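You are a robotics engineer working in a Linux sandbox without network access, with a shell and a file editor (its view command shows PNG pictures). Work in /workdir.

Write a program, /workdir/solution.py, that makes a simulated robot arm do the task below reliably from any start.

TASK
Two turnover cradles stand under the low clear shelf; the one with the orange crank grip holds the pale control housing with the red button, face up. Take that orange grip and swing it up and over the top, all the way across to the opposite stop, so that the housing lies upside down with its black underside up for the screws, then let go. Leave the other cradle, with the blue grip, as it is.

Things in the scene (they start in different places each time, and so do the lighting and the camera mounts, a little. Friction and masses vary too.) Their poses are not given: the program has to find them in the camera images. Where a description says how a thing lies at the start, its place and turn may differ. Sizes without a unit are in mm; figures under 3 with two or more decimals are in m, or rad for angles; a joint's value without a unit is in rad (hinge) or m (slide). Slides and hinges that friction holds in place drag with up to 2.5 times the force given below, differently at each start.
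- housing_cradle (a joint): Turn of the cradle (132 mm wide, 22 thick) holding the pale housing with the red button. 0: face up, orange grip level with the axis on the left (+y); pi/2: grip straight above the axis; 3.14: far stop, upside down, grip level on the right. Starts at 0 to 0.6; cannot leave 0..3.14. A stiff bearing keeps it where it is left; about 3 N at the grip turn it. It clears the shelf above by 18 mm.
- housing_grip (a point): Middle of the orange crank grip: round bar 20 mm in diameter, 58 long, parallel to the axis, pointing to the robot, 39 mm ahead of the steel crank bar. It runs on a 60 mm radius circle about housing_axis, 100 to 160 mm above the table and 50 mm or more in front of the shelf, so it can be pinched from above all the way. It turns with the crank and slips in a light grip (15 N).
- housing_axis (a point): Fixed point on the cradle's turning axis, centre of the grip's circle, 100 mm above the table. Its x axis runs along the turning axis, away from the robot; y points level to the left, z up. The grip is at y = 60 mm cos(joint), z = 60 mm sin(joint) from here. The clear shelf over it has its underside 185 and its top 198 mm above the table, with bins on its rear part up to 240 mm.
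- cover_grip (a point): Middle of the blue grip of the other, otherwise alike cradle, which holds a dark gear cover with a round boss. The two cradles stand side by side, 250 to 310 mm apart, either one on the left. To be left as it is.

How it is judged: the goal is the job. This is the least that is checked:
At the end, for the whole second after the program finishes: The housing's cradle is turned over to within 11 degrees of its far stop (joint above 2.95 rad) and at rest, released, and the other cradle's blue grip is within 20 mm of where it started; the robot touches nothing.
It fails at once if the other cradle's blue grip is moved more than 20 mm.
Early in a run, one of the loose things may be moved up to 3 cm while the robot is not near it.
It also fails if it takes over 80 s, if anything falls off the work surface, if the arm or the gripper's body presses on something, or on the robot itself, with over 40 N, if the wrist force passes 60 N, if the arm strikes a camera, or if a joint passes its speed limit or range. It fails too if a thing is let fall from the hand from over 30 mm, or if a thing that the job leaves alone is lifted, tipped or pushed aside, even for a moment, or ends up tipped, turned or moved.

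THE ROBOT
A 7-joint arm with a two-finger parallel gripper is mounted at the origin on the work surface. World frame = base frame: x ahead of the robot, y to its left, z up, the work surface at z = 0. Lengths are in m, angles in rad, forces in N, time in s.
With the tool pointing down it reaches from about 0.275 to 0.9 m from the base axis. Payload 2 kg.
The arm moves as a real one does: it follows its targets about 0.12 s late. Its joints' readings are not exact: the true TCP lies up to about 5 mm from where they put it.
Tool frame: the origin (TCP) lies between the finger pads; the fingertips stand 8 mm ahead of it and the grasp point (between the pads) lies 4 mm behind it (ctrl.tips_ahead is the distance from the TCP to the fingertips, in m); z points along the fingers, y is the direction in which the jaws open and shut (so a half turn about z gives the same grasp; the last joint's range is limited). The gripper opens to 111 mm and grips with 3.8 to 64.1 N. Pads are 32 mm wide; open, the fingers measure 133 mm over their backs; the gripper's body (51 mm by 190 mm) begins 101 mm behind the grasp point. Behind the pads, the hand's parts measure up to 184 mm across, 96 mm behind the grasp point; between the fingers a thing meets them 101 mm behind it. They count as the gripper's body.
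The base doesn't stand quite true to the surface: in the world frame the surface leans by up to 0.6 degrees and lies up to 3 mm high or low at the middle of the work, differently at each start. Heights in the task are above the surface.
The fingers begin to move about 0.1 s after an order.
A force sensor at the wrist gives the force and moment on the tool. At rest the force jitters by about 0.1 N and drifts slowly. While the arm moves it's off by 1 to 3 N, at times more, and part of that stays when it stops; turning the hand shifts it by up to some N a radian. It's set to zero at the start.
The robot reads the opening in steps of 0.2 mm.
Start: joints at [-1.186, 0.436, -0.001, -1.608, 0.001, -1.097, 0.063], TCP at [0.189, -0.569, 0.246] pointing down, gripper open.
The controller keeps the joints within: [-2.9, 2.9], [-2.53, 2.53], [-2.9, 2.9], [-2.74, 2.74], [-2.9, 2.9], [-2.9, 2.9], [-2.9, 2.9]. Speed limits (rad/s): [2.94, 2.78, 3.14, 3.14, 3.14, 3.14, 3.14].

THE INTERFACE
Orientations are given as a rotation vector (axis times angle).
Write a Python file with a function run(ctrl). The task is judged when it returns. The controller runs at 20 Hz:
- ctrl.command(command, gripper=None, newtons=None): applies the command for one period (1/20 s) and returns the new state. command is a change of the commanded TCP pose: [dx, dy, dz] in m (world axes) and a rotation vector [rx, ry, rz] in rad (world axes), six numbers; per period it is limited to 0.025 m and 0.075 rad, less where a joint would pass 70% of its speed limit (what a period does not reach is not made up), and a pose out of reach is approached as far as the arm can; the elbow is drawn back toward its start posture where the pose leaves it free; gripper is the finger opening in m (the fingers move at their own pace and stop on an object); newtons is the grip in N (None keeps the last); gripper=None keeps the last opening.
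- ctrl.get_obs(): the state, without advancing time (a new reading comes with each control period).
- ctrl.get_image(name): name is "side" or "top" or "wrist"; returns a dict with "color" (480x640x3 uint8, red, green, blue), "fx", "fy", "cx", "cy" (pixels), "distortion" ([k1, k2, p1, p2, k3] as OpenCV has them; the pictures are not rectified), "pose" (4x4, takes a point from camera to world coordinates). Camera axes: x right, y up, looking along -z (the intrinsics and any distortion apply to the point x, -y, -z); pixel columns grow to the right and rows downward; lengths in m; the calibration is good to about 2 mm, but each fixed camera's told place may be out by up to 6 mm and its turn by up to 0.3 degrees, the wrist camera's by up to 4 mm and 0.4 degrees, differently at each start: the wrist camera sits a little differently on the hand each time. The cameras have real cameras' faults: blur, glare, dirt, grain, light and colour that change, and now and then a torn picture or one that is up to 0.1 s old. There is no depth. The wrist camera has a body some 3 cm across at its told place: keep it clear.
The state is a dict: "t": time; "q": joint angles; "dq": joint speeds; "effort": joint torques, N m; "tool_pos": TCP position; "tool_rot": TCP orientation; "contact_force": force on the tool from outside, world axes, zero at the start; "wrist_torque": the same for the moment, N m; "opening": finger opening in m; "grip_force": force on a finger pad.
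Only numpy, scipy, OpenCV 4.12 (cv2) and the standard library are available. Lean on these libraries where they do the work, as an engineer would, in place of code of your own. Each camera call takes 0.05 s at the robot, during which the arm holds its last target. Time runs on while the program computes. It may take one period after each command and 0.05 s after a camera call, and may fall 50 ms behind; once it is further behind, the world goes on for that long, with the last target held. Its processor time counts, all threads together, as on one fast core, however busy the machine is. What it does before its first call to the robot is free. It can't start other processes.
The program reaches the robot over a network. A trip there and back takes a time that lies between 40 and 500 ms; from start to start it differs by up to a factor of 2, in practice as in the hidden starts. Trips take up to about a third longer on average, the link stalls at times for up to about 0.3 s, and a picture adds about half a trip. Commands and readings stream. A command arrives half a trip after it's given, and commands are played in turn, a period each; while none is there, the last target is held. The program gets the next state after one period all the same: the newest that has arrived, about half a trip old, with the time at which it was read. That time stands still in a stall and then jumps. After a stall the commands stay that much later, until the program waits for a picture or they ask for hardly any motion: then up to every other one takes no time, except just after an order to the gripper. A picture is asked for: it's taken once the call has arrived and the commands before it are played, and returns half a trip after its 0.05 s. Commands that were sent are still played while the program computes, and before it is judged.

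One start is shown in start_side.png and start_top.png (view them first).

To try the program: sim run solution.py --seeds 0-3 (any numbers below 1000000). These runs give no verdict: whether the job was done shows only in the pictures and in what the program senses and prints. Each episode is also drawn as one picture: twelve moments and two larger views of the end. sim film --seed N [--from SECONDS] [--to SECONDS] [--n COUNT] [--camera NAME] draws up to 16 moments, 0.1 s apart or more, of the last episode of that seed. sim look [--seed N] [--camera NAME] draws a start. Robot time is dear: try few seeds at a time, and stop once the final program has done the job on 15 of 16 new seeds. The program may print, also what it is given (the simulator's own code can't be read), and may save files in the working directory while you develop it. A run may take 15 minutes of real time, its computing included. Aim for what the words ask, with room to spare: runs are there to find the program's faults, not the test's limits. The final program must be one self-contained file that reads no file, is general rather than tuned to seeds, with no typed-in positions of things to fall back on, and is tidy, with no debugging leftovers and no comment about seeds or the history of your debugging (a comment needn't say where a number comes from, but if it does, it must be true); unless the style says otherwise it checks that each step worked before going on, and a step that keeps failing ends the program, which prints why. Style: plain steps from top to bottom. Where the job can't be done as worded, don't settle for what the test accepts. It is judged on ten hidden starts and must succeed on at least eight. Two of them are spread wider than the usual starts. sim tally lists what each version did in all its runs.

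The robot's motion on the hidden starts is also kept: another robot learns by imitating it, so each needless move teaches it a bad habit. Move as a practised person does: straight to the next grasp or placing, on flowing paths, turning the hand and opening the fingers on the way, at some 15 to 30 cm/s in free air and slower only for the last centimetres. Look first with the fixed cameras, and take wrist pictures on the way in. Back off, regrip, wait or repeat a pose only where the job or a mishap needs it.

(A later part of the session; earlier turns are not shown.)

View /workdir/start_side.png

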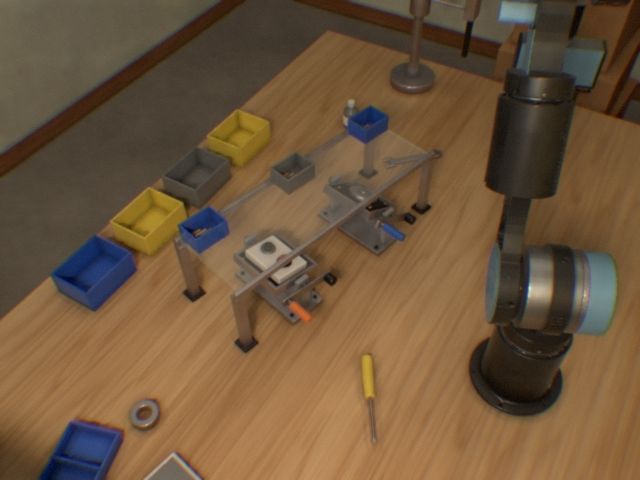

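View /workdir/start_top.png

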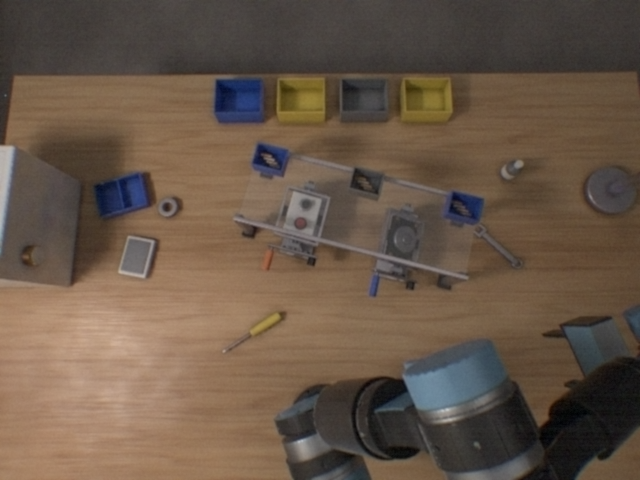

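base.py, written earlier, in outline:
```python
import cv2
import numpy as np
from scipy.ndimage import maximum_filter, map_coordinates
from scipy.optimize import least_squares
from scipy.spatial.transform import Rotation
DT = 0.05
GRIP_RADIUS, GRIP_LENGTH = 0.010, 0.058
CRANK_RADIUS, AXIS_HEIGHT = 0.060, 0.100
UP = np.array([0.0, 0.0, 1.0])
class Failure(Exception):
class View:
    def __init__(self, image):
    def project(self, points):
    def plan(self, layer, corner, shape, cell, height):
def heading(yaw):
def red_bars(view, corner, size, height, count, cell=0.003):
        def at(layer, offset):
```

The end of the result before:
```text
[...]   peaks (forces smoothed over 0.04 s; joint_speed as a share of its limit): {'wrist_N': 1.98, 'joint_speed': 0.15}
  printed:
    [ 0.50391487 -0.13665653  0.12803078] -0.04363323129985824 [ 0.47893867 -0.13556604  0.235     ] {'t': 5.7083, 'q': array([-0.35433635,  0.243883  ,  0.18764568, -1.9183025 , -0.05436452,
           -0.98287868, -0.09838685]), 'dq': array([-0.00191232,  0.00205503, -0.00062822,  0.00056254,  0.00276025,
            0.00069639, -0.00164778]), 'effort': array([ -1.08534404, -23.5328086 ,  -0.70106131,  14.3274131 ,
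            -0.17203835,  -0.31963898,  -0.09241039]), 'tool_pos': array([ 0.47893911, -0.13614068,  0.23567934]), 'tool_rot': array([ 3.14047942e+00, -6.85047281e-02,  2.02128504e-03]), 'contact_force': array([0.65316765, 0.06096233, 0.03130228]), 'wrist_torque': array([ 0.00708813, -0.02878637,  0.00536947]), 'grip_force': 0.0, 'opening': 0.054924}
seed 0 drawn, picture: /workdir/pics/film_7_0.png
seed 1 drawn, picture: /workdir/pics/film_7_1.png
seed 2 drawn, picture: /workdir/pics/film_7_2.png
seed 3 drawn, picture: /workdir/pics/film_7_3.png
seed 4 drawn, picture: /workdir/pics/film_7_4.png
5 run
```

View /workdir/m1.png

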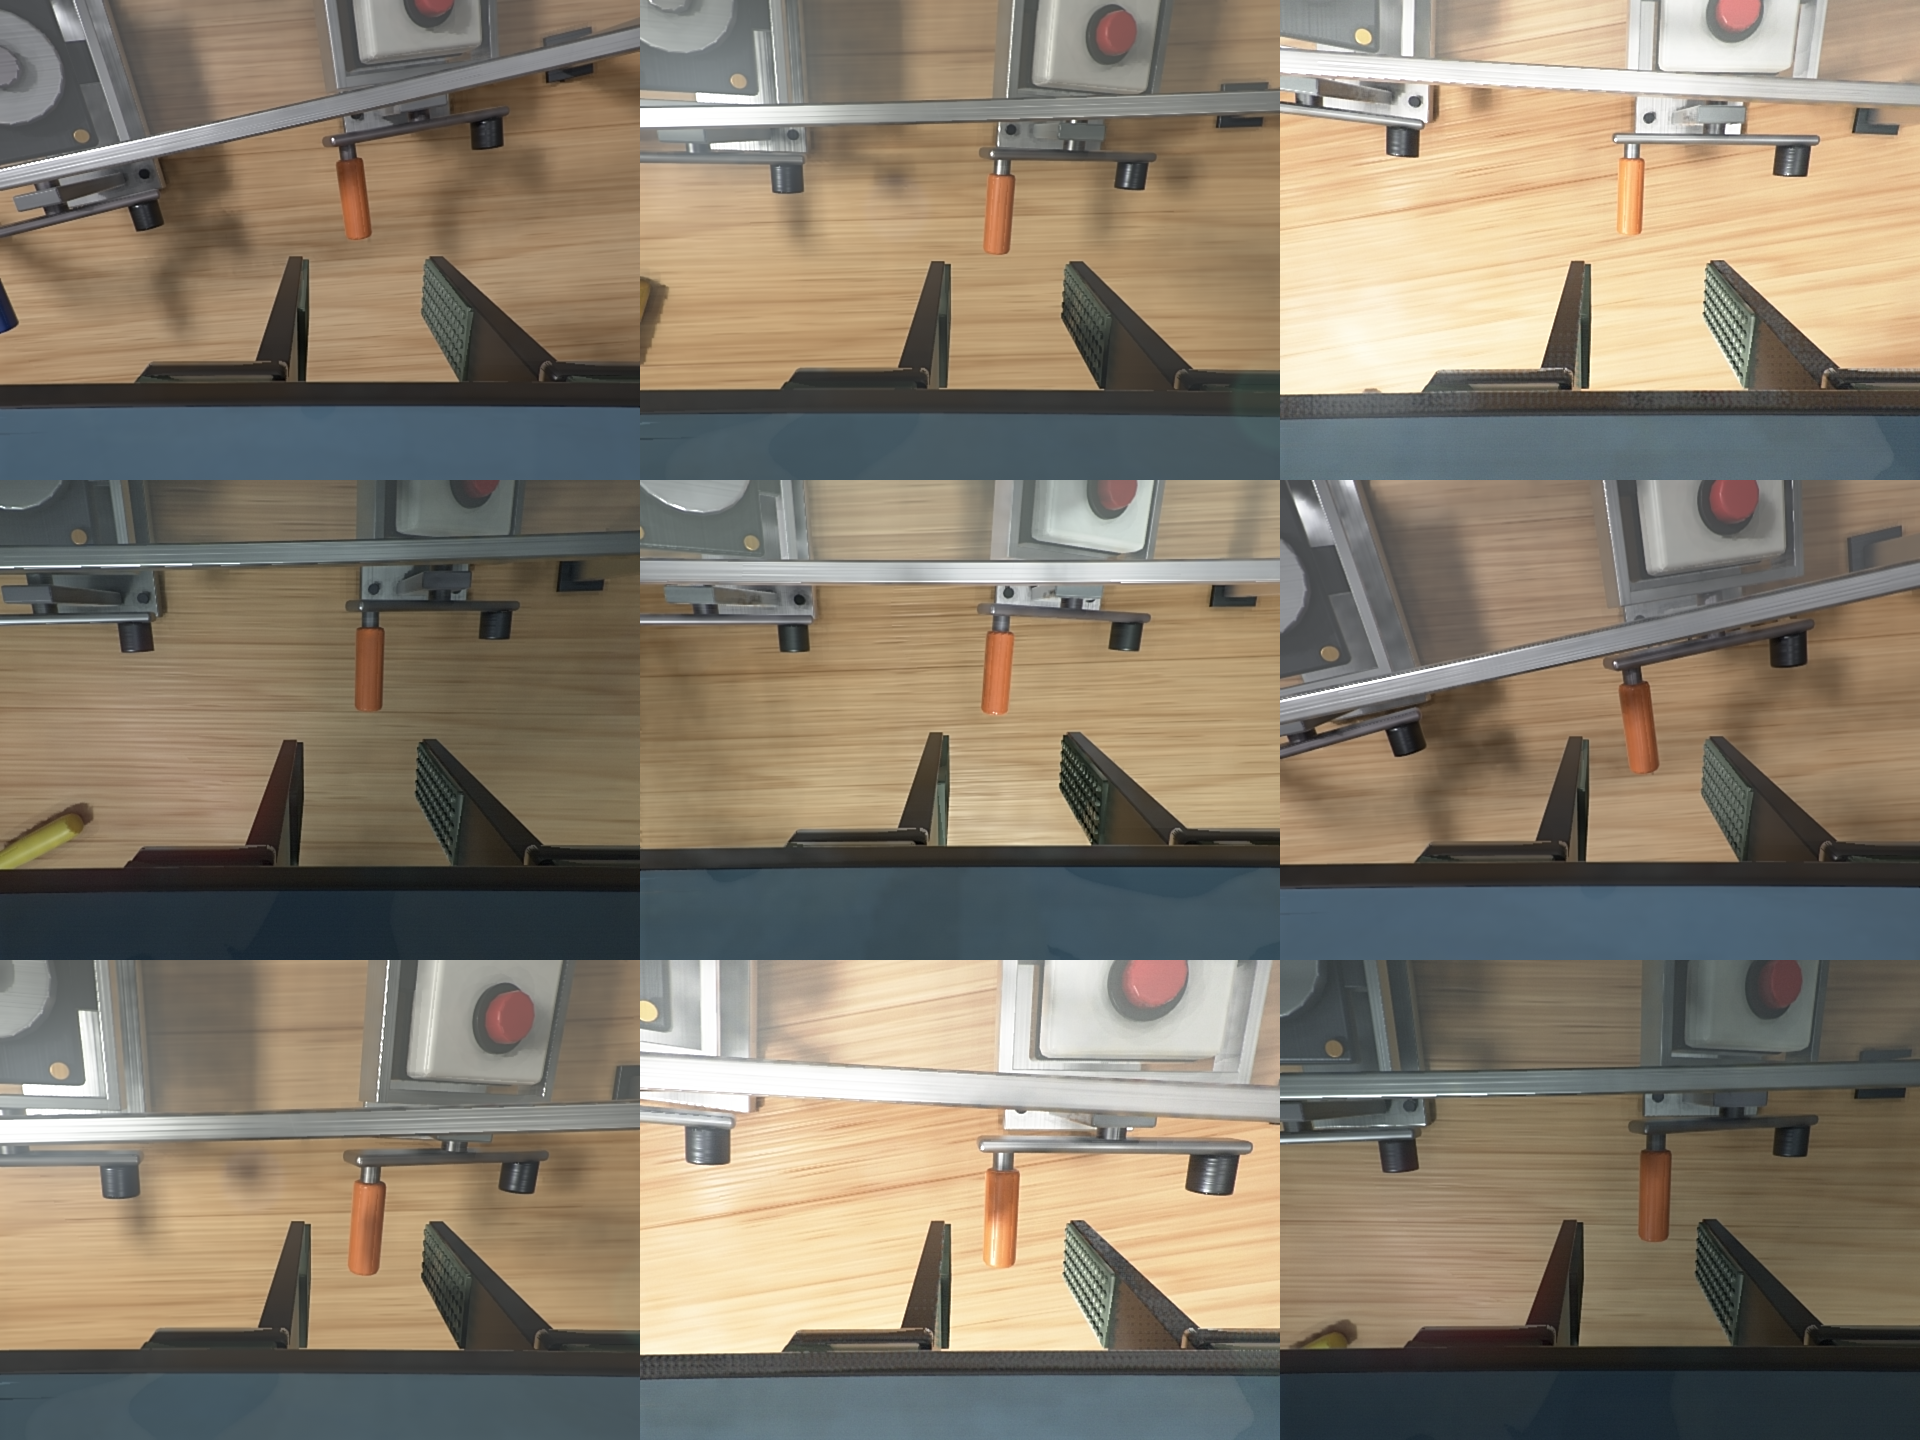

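```bash
cd /workdir; cat > t2.py <<'E'
from base import *
import pickle,glob
np.set_printoptions(precision=4,suppress=True)
D=[pickle.load(open(f,'rb')) for f in sorted(glob.glob('data/ex1*'))]
rows=[]
for d in D:
    v=View(d['w1']); 
    c=v.color[90:270,300:530]; r=v.redness[90:270,300:530]
    r=np.clip((r-np.median(r))*400+100,0,255).astype(np.uint8)
    rows.append(cv2.resize(np.hstack([c,np.dstack([r]*3)]),None,fx=3,fy=3,interpolation=cv2.INTER_CUBIC))
    o=d['o1'];R=Rotation.from_rotvec(o['tool_rot']).as_matrix()
    print(d['g'],R.T@(v.origin-o['tool_pos']),d['w1b']['pose'][:3,3]-v.origin, red_bars(v,d['g'][:2]-0.08,(.16,.16),d['g'][2],2,0.002))
    print(np.array([np.linalg.norm(o['contact_force']) for o in d['log']]).max(), np.diff([o['t'] for o in d['log']]).max())
cv2.imwrite('m1.png',np.vstack(rows[:4])[...,::-1])
E
python3 t2.py
```

View /workdir/m1.png

View /workdir/pics/film_7_4.png

```text
[ 0.5058 -0.1946  0.13  ] [ 0.0736 -0.0225 -0.1893] [ 0.0002  0.0004 -0.0001] [(np.float32(0.30466685), array([ 0.5078, -0.1986,  0.13  ]), np.float64(0.0))]
1.9023573866825112 1.1833999999999998
[ 0.4523 -0.0951  0.121 ] [ 0.0735 -0.0222 -0.1894] [ 0.0002  0.0008 -0.0001] [(np.float32(0.24833842), array([ 0.4383, -0.1031,  0.121 ]), np.float64(-0.08726646259971647))]
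1.8661944642254569 1.1166999999999998
[ 0.4404 -0.0601  0.0932] [ 0.0737 -0.0223 -0.1894] [ 0.0001  0.0004 -0.0001] [(np.float32(0.16409653), array([ 0.4384, -0.0681,  0.0932]), np.float64(-0.17453292519943295))]
1.7304769155443573 1.5833000000000004
[ 0.4677 -0.1249  0.1399] [ 0.0736 -0.0225 -0.1893] [ 0.0001  0.0005 -0.0001] [(np.float32(0.3160552), array([ 0.4777, -0.1369,  0.1399]), np.float64(0.0)), (np.float32(0.15705661), array([ 0.3877, -0.0729,  0.1399]), np.float64(-0.17453292519943295))]
1.8802298968655062 1.1583999999999994
[ 0.5039 -0.1367  0.128 ] [ 0.0736 -0.0225 -0.1893] [ 0.0001  0.0005 -0.0001] [(np.float32(0.32105124), array([ 0.5099, -0.1407,  0.128 ]), np.float64(-0.08726646259971647))]
2.45297127428442 1.6665999999999999
```

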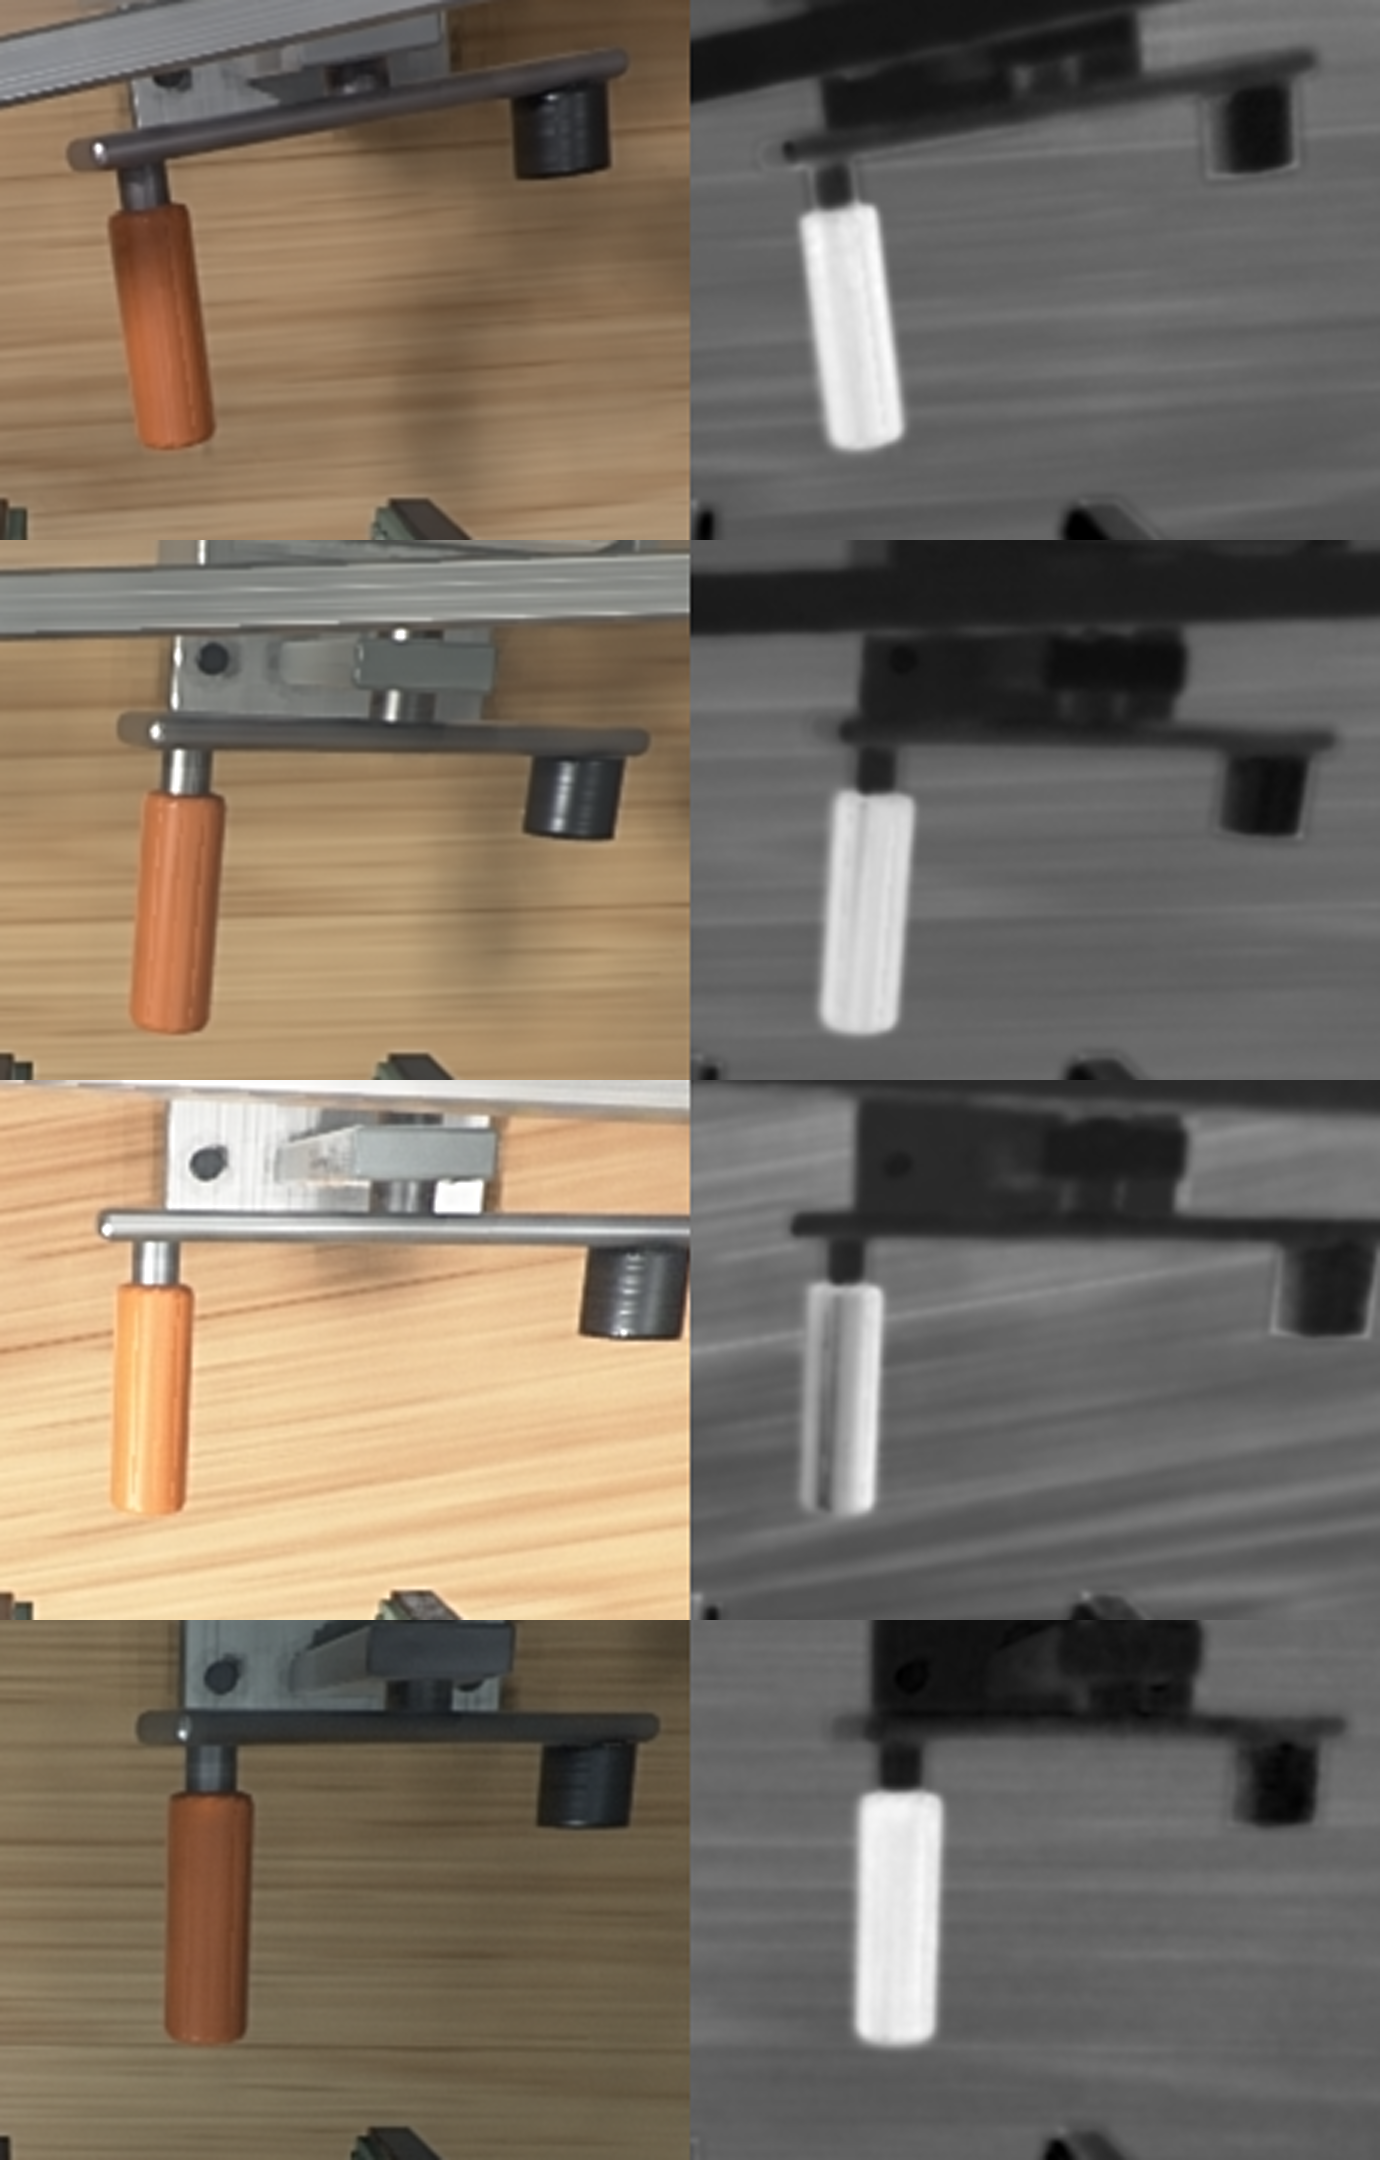

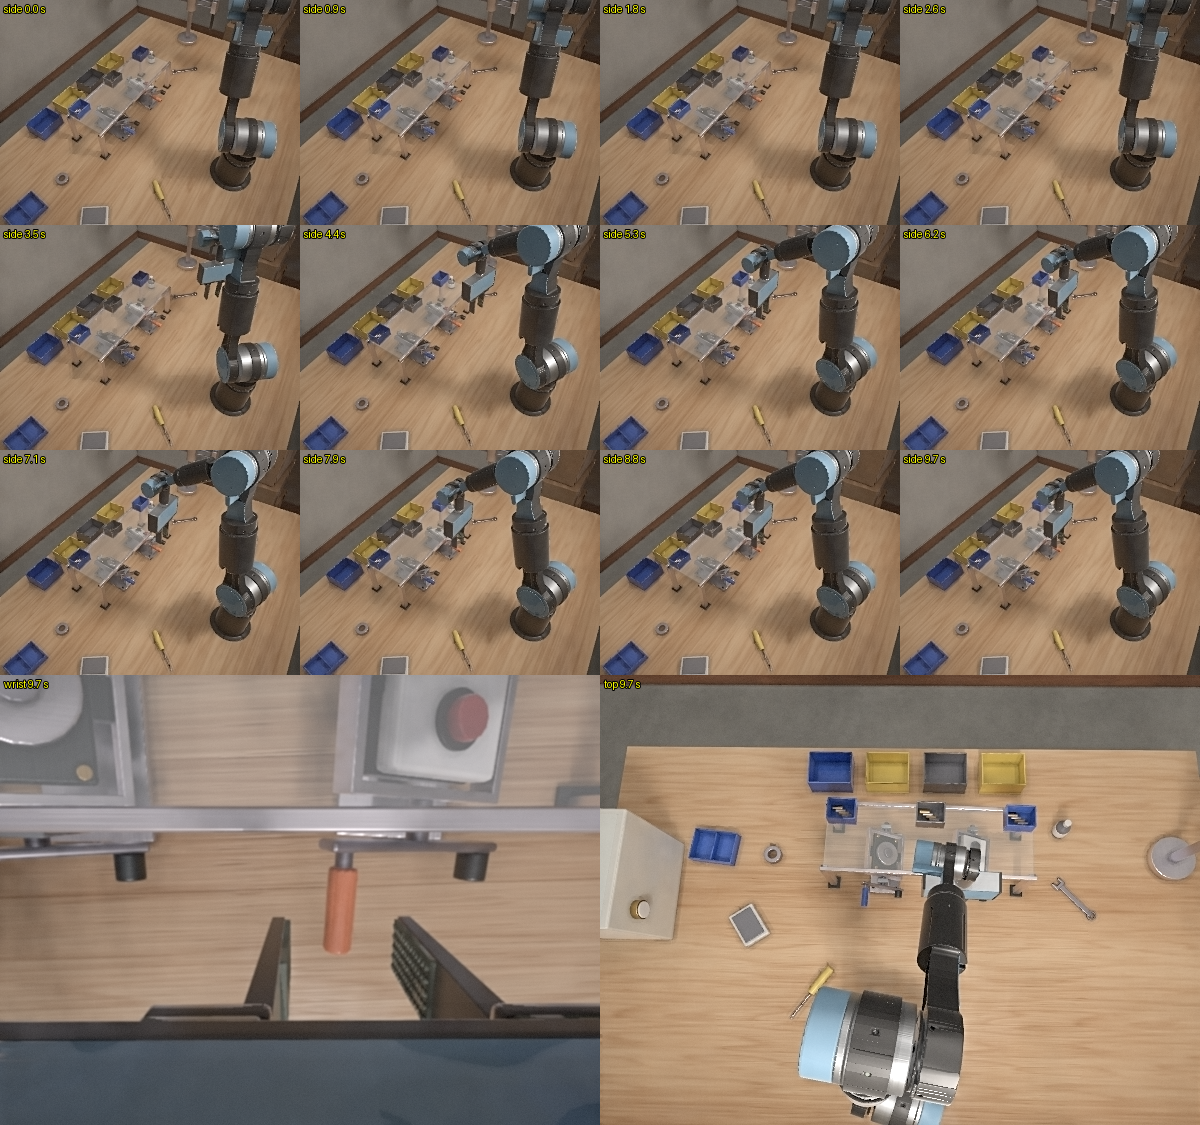

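```bash
cd /workdir; cat base.py > fit.py; cat >> fit.py <<'E'

W=dict(arm=0.057,radius=0.012,near=0.015,far=0.034,gl=0.058,gr=0.010)

def outline(view, middle, yaw, radius, length, far_end):
    """Pixels on the outline of a level cylinder, with their outward normals."""
    ahead, left = heading(yaw)
    across = np.cross(view.origin - middle, ahead)
    across /= np.linalg.norm(across)
    facing = np.cross(ahead, across)
    along = np.linspace(-0.38, 0.38, int(length / 0.004))[:, None] * length * ahead
    arc = np.linspace(-0.6, 0.6, 7)[:, None]
    points, outward = [], []
    for sign in (1, -1):
        points.append(middle + along + sign * radius * across)
        outward.append(np.tile(sign * across, (len(along), 1)))
    for sign in (-1, 1) if far_end else (-1,):
        end = middle + sign * length / 2 * ahead
        hidden = np.sign(-sign * (view.origin - end) @ ahead)
        points.append(end + 0.85*radius * (np.sin(arc) * across + hidden * np.cos(arc) * facing))
        outward.append(np.tile(sign * ahead, (len(arc), 1)))
    points, outward = np.vstack(points), np.vstack(outward)
    pixels = view.project(points)
    normals = view.project(points + 0.001 * outward) - pixels
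    return pixels, normals / np.linalg.norm(normals, axis=1, keepdims=True)

def grip_outline(view, p):
    return outline(view, p[:3], p[3], W['gr'], W['gl'], True)

def weight_outline(view, p):
    ahead, left = heading(p[3])
    middle = p[:3] - (CRANK_RADIUS + W['arm']) * (np.cos(p[4]) * left + np.sin(p[4]) * UP) + (W['near']+W['far'])/2 * ahead
    return outline(view, middle, p[3], W['radius'], W['far']-W['near'], False)

def drop(layer, pixels, normals, offsets):
    at = pixels[:, None] + normals[:, None] * np.asarray(offsets)[:, None]
    inner, outer = (map_coordinates(layer, (at + s * normals[:, None]).T[::-1], order=1, mode='nearest').T for s in (-1, 1))
    return inner - outer

def edges(layer, pixels, normals, reach):
    offsets = np.arange(-reach, reach + 0.1, 0.25)
    d=drop(layer, pixels, normals, offsets)
    k=d.argmax(1)
    w=np.clip(d-0.6*d.max(1,keepdims=True),0,None)*(abs(offsets-offsets[k][:,None])<2)+1e-9
    return pixels + normals * ((w*offsets).sum(1)/w.sum(1))[:, None]

def fit(view, guess):
    _, g, yaw = red_bars(view, guess[:2]-0.06, (.12,.12), guess[2], 1, 0.002)[0]
    p=np.r_[g,yaw,0.3]
    dark=-np.log(cv2.GaussianBlur(view.color[...,0].astype(np.float32),(0,0),0.8)+40)
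    parts=[(grip_outline,view.redness)]
    def refine(p,reach):
        seen=[]
        for f,l in parts:
            px,n=f(view,p); seen.append((f,edges(l,px,n,reach),n))
        def res(p):
            return np.concatenate([((f(view,p)[0]-e)*n).sum(1) for f,e,n in seen]+[[(p[2]-CRANK_RADIUS*np.sin(p[4])-AXIS_HEIGHT)/0.01]])
        r=least_squares(res,p,loss='soft_l1',f_scale=0.5,x_scale=[.001,.001,.004,.01,.03],max_nfev=15)
        return r.x,r.fun,seen
    for reach in (7,4): p,r,seen=refine(p,reach)
    p0=p.copy()
    A=np.arange(-0.15,0.8,0.01)
    sc=[drop(dark,*weight_outline(view,np.r_[p[:4],a]),[-1,0,1]).max(1).mean() for a in A]
    p[4]=A[np.argmax(sc)]
    parts.append((weight_outline,dark))
    for reach in (4,2.5): p,r,seen=refine(p,reach)
    return p,r,seen,p0
E
cat > t3.py <<'E'
from fit import *
import pickle,glob,time
np.set_printoptions(precision=4,suppress=True,linewidth=150)
D=[pickle.load(open(f,'rb')) for f in sorted(glob.glob('data/ex1*'))]
for it in range(2):
  S=[];rows=[]
  for d in D:
    for k in('w1','w1b','w2'):
        v=View(d[k]);t=time.process_time()
        p,r,seen,p0=fit(v,d['g'])
        print(k,p,p0[:4],'axis z %.4f'%(p[2]-.06*np.sin(p[4])),'rms %.2f'%r.std(),'%.2f'%(time.process_time()-t))
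        S.append((v,p,seen))
        if k=='w1':
            im=cv2.resize(v.color[90:270,310:540],None,fx=4,fy=4,interpolation=cv2.INTER_CUBIC)
            for f,e,n in seen:
                for q in e: cv2.circle(im,tuple(((q-[310,90]+.5)*4).astype(int)),2,(0,255,0),-1)
                for q in f(v,p)[0]: cv2.circle(im,tuple(((q-[310,90]+.5)*4).astype(int)),1,(0,0,255),-1)
            rows.append(im)
  if it: break
  keys=['arm','radius','near','gr']
  def res(x):
    for k,a in zip(keys,x): W[k]=a
    W['far']=W['near']+0.019
    out=[]
    for i,(v,p,seen) in enumerate(S):
        p=x[4+5*(i//3):9+5*(i//3)]
        out+=[((f(v,p)[0]-e)*n).sum(1) for f,e,n in seen]
    return np.concatenate(out)
  r=least_squares(res,np.r_[[W[k] for k in keys],np.concatenate([s[1] for s in S[::3]])],loss='soft_l1',f_scale=.5,x_scale='jac')
  res(r.x);print(W,r.fun.std());P=r.x[4:].reshape(-1,5);print(P,P[:,2]-.06*np.sin(P[:,4]))
cv2.imwrite('m1.png',np.vstack([np.hstack(rows[:2]),np.hstack(rows[2:4])])[...,::-1])
E
python3 t3.py
```

View /workdir/m1.png

```text
w1 [ 0.5051 -0.1989  0.1116  0.099   0.272 ] [ 0.5047 -0.199   0.1097  0.0606] axis z 0.0954 rms 0.67 0.28
w1b [ 0.5046 -0.1991  0.1092  0.0653  0.271 ] [ 0.5046 -0.1991  0.1094  0.0604] axis z 0.0932 rms 0.62 0.26
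w2 [ 0.5013 -0.199   0.1055  0.0489  0.2568] [ 0.5015 -0.199   0.1057  0.0598] axis z 0.0903 rms 0.59 0.26
w1 [ 0.4406 -0.1031  0.1131 -0.0534  0.3304] [ 0.4401 -0.1032  0.1115 -0.0945] axis z 0.0936 rms 0.65 0.28
w1b [ 0.4406 -0.1031  0.1133 -0.0543  0.3313] [ 0.4401 -0.1032  0.1115 -0.0951] axis z 0.0938 rms 0.65 0.27
w2 [ 0.4365 -0.1027  0.108  -0.0943  0.3235] [ 0.4366 -0.1027  0.1083 -0.0945] axis z 0.0889 rms 0.53 0.25
w1 [ 0.44   -0.063   0.0994 -0.1864 -0.0778] [ 0.4398 -0.0632  0.0957 -0.1983] axis z 0.1040 rms 0.83 0.30
w1b [ 0.4404 -0.0629  0.1011 -0.1621 -0.0721] [ 0.44   -0.063   0.0989 -0.1959] axis z 0.1054 rms 0.75 0.36
w2 [ 0.4359 -0.0628  0.0928 -0.2022 -0.1076] [ 0.436  -0.0629  0.0924 -0.1963] axis z 0.0992 rms 1.00 0.41
w1 [ 0.4763 -0.1387  0.1236  0.028   0.4244] [ 0.4761 -0.1387  0.1232  0.0022] axis z 0.0989 rms 0.57 0.29
w1b [ 0.4762 -0.1388  0.1234  0.0289  0.4238] [ 0.476  -0.1388  0.123   0.0007] axis z 0.0988 rms 0.58 0.28
w2 [ 0.4736 -0.1392  0.1179  0.0407  0.4043] [ 0.4732 -0.1393  0.1168  0.0011] axis z 0.0943 rms 0.67 0.40
w1 [ 0.5094 -0.1436  0.115  -0.0716  0.3944] [ 0.5092 -0.1435  0.1157 -0.1   ] axis z 0.0920 rms 0.75 0.34
w1b [ 0.5094 -0.1434  0.1181 -0.0705  0.4043] [ 0.5093 -0.1432  0.119  -0.0987] axis z 0.0945 rms 0.67 0.27
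w2 [ 0.5064 -0.1431  0.1163 -0.0695  0.3992] [ 0.506  -0.1432  0.1146 -0.0991] axis z 0.0929 rms 0.70 0.26
{'arm': np.float64(0.05379731952053037), 'radius': np.float64(0.011234616354882805), 'near': np.float64(0.017540864172730437), 'far': np.float64(0.03654086417273043), 'gl': 0.058, 'gr': np.float64(0.009487498943366361)} 1.6955233312867692
[[ 0.5051 -0.1985  0.1149  0.0465  0.2619]
 [ 0.4412 -0.1023  0.1181 -0.0786  0.3232]
 [ 0.4403 -0.0626  0.1036 -0.2026 -0.1104]
 [ 0.4763 -0.1383  0.126   0.0055  0.411 ]
 [ 0.5098 -0.1426  0.1245 -0.0944  0.4045]] [0.0994 0.099  0.1102 0.102  0.1009]
w1 [ 0.5055 -0.1987  0.1142  0.0816  0.2469] [ 0.5052 -0.1988  0.1132  0.0596] axis z 0.0996 rms 0.35 0.34
w1b [ 0.5054 -0.1988  0.1138  0.0824  0.2444] [ 0.5051 -0.1988  0.1128  0.0595] axis z 0.0993 rms 0.36 0.45
w2 [ 0.5021 -0.1988  0.1084  0.0315  0.2403] [ 0.5028 -0.1987  0.1103  0.0594] axis z 0.0941 rms 0.56 0.39
w1 [ 0.4411 -0.1028  0.1162 -0.0737  0.3127] [ 0.4409 -0.1028  0.1158 -0.0947] axis z 0.0978 rms 0.43 0.32
w1b [ 0.4412 -0.1028  0.1164 -0.0745  0.3139] [ 0.441  -0.1028  0.1159 -0.0951] axis z 0.0979 rms 0.43 0.37
w2 [ 0.4383 -0.1023  0.1127 -0.0581  0.3018] [ 0.4378 -0.1024  0.1116 -0.0936] axis z 0.0948 rms 0.86 0.39
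w1 [ 0.441  -0.0625  0.107  -0.1786 -0.1022] [ 0.4407 -0.0626  0.1055 -0.1962] axis z 0.1131 rms 0.69 0.39
w1b [ 0.4409 -0.0626  0.1065 -0.1789 -0.1064] [ 0.4406 -0.0627  0.1038 -0.1966] axis z 0.1129 rms 0.69 0.40
w2 [ 0.4375 -0.0625  0.0986 -0.186  -0.1252] [ 0.4374 -0.0626  0.0976 -0.1932] axis z 0.1061 rms 0.87 0.41
w1 [ 0.4765 -0.1384  0.1263  0.0051  0.4111] [ 0.4765 -0.1384  0.1263  0.0017] axis z 0.1023 rms 0.17 0.28
w1b [ 0.4764 -0.1384  0.1261  0.0057  0.4104] [ 0.4764 -0.1384  0.1261  0.0006] axis z 0.1021 rms 0.17 0.28
w2 [ 0.4742 -0.1388  0.1206  0.0268  0.3888] [ 0.474  -0.1388  0.1203  0.0012] axis z 0.0979 rms 0.52 0.32
w1 [ 0.5099 -0.1429  0.1229 -0.0907  0.3968] [ 0.5098 -0.1429  0.1225 -0.1004] axis z 0.0997 rms 0.57 0.33
w1b [ 0.5098 -0.1429  0.123  -0.0922  0.3973] [ 0.5097 -0.1429  0.1227 -0.0998] axis z 0.0998 rms 0.49 0.29
w2 [ 0.5073 -0.1427  0.1195 -0.0767  0.3854] [ 0.5069 -0.1428  0.1182 -0.0997] axis z 0.0970 rms 0.57 0.36
```

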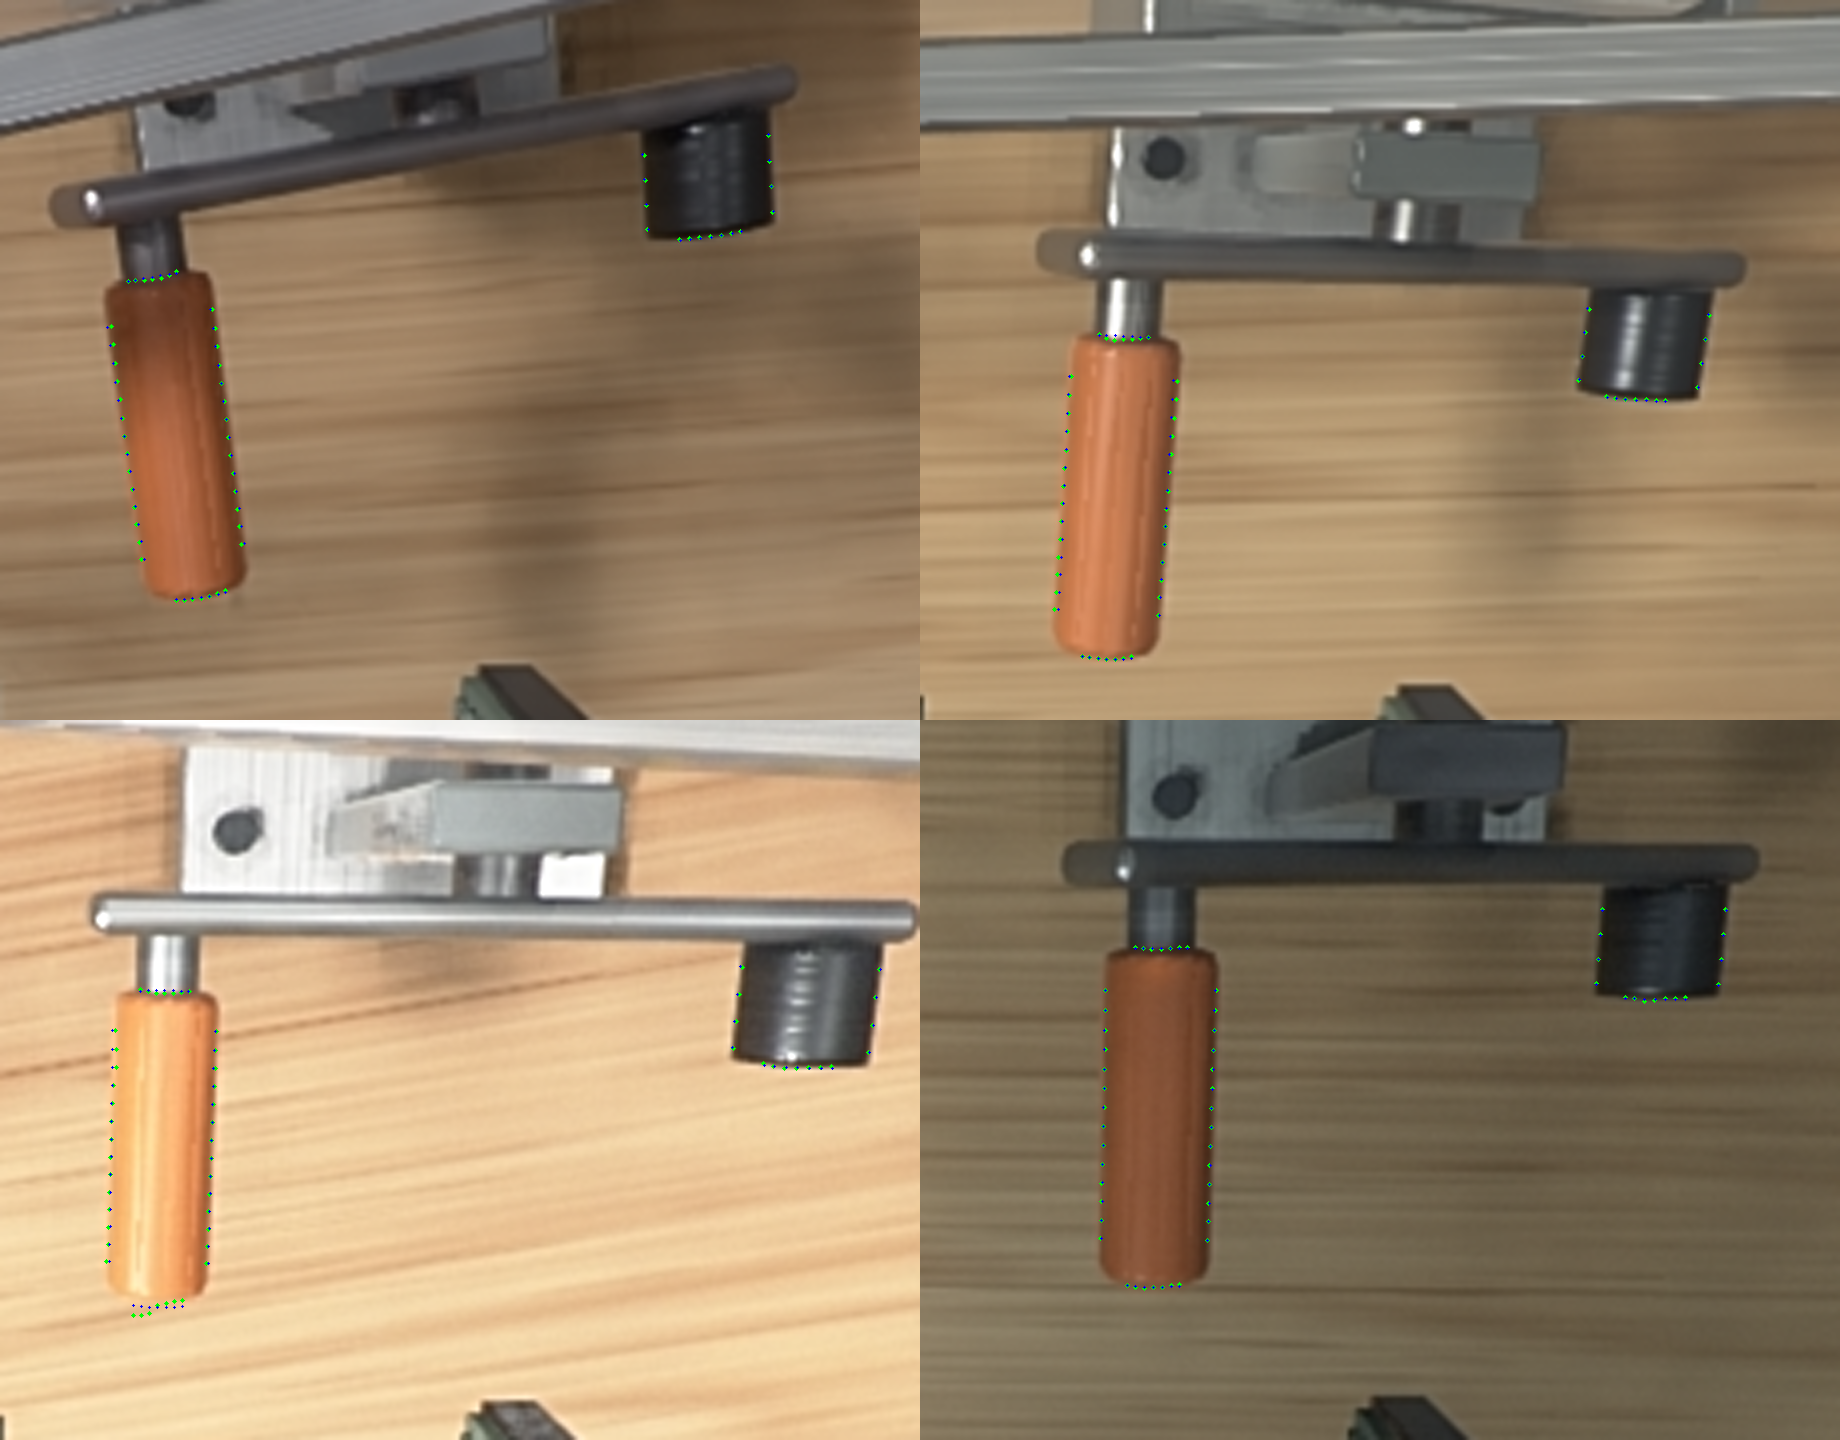

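```bash
cd /workdir; cat > t4.py <<'E'
from fit import *
import fit as F
import pickle,glob,time
np.set_printoptions(precision=4,suppress=True,linewidth=150)
D=[pickle.load(open(f,'rb')) for f in sorted(glob.glob('data/ex1*'))]
for mix in (0,0.3,0.6):
  W.update(arm=0.058,radius=0.012,near=0.0165,far=0.0355,gr=0.0097)
  S=[]
  for d in D:
    for k in('w1','w1b','w2'):
        v=View(d[k]);p,r,seen,p0=fit(v,d['g'])
        L=np.log(cv2.GaussianBlur(v.color.astype(np.float32),(0,0),0.8)+30)
        lay=L[...,0]-(1-mix)*L[...,1]-mix*L[...,2]
        px,n=grip_outline(v,np.r_[p0[:4],0]); seen[0]=(grip_outline,edges(lay,px,n,3),n)
        S.append((v,p,seen))
  keys=['arm','radius','near','gr']
  def res(x):
    for k,a in zip(keys,x): W[k]=a
    W['far']=W['near']+0.019
    out=[]
    for i,(v,p,seen) in enumerate(S):
        p=x[4+5*i:9+5*i]
        out+=[((f(v,p)[0]-e)*n).sum(1) for f,e,n in seen]+[[(p[2]-.06*np.sin(p[4])-.1)/.003*(i%3<2)]]
    return np.concatenate(out)
  r=least_squares(res,np.r_[[W[k] for k in keys],np.concatenate([s[1] for s in S])],x_scale='jac',max_nfev=12)
  res(r.x);print(mix,W,r.fun.std());P=r.x[4:].reshape(-1,5);print(np.c_[P,P[:,2]-.06*np.sin(P[:,4])])
E
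python3 t4.py
```

```text
0 {'arm': np.float64(0.05668983724536827), 'radius': np.float64(0.01146716715785882), 'near': np.float64(0.018743291765675185), 'far': np.float64(0.03774329176567519), 'gl': 0.058, 'gr': np.float64(0.009656037663504665)} 0.48318270459922485
[[ 0.5053 -0.1988  0.1132  0.0681  0.2822  0.0965]
 [ 0.5052 -0.1988  0.113   0.0684  0.2812  0.0964]
 [ 0.5016 -0.1989  0.1068  0.0164  0.2707  0.0907]
 [ 0.4409 -0.1028  0.1156 -0.0872  0.3434  0.0954]
 [ 0.4409 -0.1028  0.1157 -0.0878  0.344   0.0955]
 [ 0.4376 -0.1024  0.1111 -0.0759  0.3276  0.0918]
 [ 0.4403 -0.0628  0.1028 -0.1909 -0.059   0.1064]
 [ 0.4403 -0.0628  0.1026 -0.1912 -0.0611  0.1063]
 [ 0.4366 -0.0626  0.0957 -0.2003 -0.0919  0.1012]
 [ 0.4762 -0.1386  0.1246 -0.0057  0.433   0.0994]
 [ 0.4761 -0.1386  0.1245 -0.0051  0.4324  0.0993]
 [ 0.4738 -0.1389  0.1194  0.0124  0.4121  0.0954]
 [ 0.5097 -0.1431  0.1207 -0.1016  0.4182  0.0963]
 [ 0.5096 -0.143   0.1215 -0.103   0.4211  0.097 ]
 [ 0.5068 -0.1428  0.1181 -0.0898  0.4077  0.0943]]
0.3 {'arm': np.float64(0.05649426010105112), 'radius': np.float64(0.011462253867848625), 'near': np.float64(0.01886138103685466), 'far': np.float64(0.03786138103685466), 'gl': 0.058, 'gr': np.float64(0.009648802947574637)} 0.4904813273582597
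[[ 0.5051 -0.1988  0.1128  0.0684  0.2779  0.0963]
 [ 0.5051 -0.1989  0.1126  0.0686  0.2771  0.0962]
 [ 0.5014 -0.199   0.1064  0.0168  0.2667  0.0906]
 [ 0.4408 -0.1028  0.1154 -0.0875  0.341   0.0953]
 [ 0.4408 -0.1029  0.1155 -0.0881  0.3417  0.0954]
 [ 0.4375 -0.1025  0.111  -0.076   0.3256  0.0918]
 [ 0.4401 -0.0629  0.1016 -0.1902 -0.0735  0.106 ]
 [ 0.4401 -0.0629  0.1016 -0.1907 -0.0733  0.106 ]
 [ 0.4364 -0.0626  0.0951 -0.1987 -0.1007  0.1011]
 [ 0.4761 -0.1386  0.1244 -0.0061  0.4311  0.0993]
 [ 0.4761 -0.1387  0.1243 -0.0055  0.4305  0.0992]
 [ 0.4737 -0.139   0.1191  0.0125  0.4096  0.0952]
 [ 0.5096 -0.1431  0.1202 -0.1019  0.4146  0.096 ]
 [ 0.5095 -0.143   0.1211 -0.1033  0.4177  0.0967]
 [ 0.5066 -0.143   0.1166 -0.0893  0.4004  0.0932]]
0.6 {'arm': np.float64(0.056394382550341085), 'radius': np.float64(0.011459269964134489), 'near': np.float64(0.018941475841506735), 'far': np.float64(0.037941475841506735), 'gl': 0.058, 'gr': np.float64(0.009642497839223168)} 0.4906729695323567
[[ 0.5051 -0.1989  0.1125  0.0685  0.2755  0.0962]
 [ 0.505  -0.1989  0.1122  0.0689  0.2743  0.096 ]
 [ 0.5013 -0.199   0.1061  0.0171  0.2645  0.0904]
 [ 0.4408 -0.1029  0.1152 -0.0877  0.3397  0.0953]
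 [ 0.4408 -0.1029  0.1153 -0.0883  0.3404  0.0953]
 [ 0.4374 -0.1025  0.1108 -0.0761  0.3245  0.0917]
 [ 0.44   -0.0629  0.1009 -0.1897 -0.0816  0.1058]
 [ 0.44   -0.0629  0.101  -0.1902 -0.0811  0.1058]
 [ 0.4363 -0.0627  0.0947 -0.1976 -0.1064  0.1011]
 [ 0.4761 -0.1386  0.1243 -0.0063  0.4302  0.0993]
 [ 0.476  -0.1387  0.1242 -0.0058  0.4295  0.0992]
 [ 0.4736 -0.139   0.1188  0.0126  0.408   0.095 ]
 [ 0.5095 -0.1431  0.1198 -0.1021  0.4125  0.0958]
 [ 0.5094 -0.143   0.1207 -0.1034  0.4157  0.0965]
 [ 0.5065 -0.143   0.1163 -0.0892  0.3985  0.093 ]]
```

```bash
cd /workdir; cat > t4.py <<'E'
from fit import *
import pickle,glob,time
np.set_printoptions(precision=4,suppress=True,linewidth=150)
D=[pickle.load(open(f,'rb')) for f in sorted(glob.glob('data/ex1*'))]
for d in D:
    for k in('w1','w1b','w2'):
        W.update(arm=0.06,radius=0.0115,near=0.0175,far=0.0365,gr=0.0097)
        v=View(d[k]);p,r,seen,p0=fit(v,d['g'])
        L=np.log(cv2.GaussianBlur(v.color.astype(np.float32),(0,0),0.8)+30)
        lay=L[...,0]-.6*L[...,1]-.4*L[...,2]
        px,n=grip_outline(v,np.r_[p0[:4],0]); e=edges(lay,px,n,3)
        def r1(x):
            W['gr']=x[4]; return ((grip_outline(v,x)[0]-e)*n).sum(1)
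        a=least_squares(r1,np.r_[p0[:4],.0097],x_scale='jac'); g=a.x
        px,n2=weight_outline(v,p); e2=edges(-L[...,0],px,n2,5)
        def r2(x):
            W['near']=x[1];W['far']=x[1]+.019;W['radius']=x[2]; return ((weight_outline(v,np.r_[g[:4],x[0]])[0]-e2)*n2).sum(1)
        b=least_squares(r2,[p[4],.0175,.0115],x_scale='jac')
        print(k,g,'%.2f'%a.fun.std(),b.x,'%.2f'%b.fun.std(),'axis %.4f'%(g[2]-.06*np.sin(b.x[0])))
E
python3 t4.py
```

```text
w1 [ 0.5051 -0.1989  0.1126  0.0606  0.0095] 0.14 [0.318  0.0193 0.0116] 0.07 axis 0.0938
w1b [ 0.5049 -0.1989  0.1121  0.0606  0.0095] 0.16 [0.3159 0.0194 0.0116] 0.08 axis 0.0934
w2 [ 0.502  -0.1989  0.1078  0.0602  0.0097] 0.24 [0.2957 0.0216 0.0118] 0.09 axis 0.0903
w1 [ 0.4403 -0.1031  0.113  -0.0948  0.0098] 0.18 [0.3674 0.0194 0.0115] 0.12 axis 0.0915
w1b [ 0.4403 -0.1031  0.1131 -0.0958  0.0098] 0.18 [0.368  0.0195 0.0115] 0.10 axis 0.0915
w2 [ 0.4361 -0.1029  0.1071 -0.0945  0.0101] 0.22 [0.345  0.022  0.0118] 0.07 axis 0.0868
w1 [ 0.4404 -0.0628  0.1033 -0.1955  0.0095] 0.55 [0.0111 0.0186 0.0116] 0.22 axis 0.1026
w1b [ 0.4404 -0.0628  0.1033 -0.1946  0.0095] 0.58 [0.0102 0.0184 0.0116] 0.20 axis 0.1026
w2 [ 0.4363 -0.0627  0.0945 -0.1944  0.0098] 0.50 [-0.0478  0.0218  0.0118] 0.13 axis 0.0974
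w1 [ 0.4763 -0.1385  0.1256  0.0018  0.0095] 0.12 [0.4597 0.018  0.0114] 0.80 axis 0.0990
w1b [ 0.4762 -0.1386  0.1252  0.0007  0.0095] 0.13 [0.4583 0.0178 0.0115] 0.20 axis 0.0987
w2 [ 0.4732 -0.1392  0.1175  0.0017  0.0098] 0.15 [0.4333 0.0197 0.0117] 0.18 axis 0.0923
w1 [ 0.5095 -0.1432  0.1193 -0.0997  0.0096] 0.54 [0.4407 0.0186 0.0117] 0.64 axis 0.0938
w1b [ 0.5095 -0.143   0.1208 -0.0991  0.0095] 0.39 [0.4445 0.0184 0.0117] 0.69 axis 0.0950
w2 [ 0.5062 -0.1431  0.1153 -0.0992  0.0097] 0.42 [0.426  0.0205 0.0119] 0.93 axis 0.0905
```

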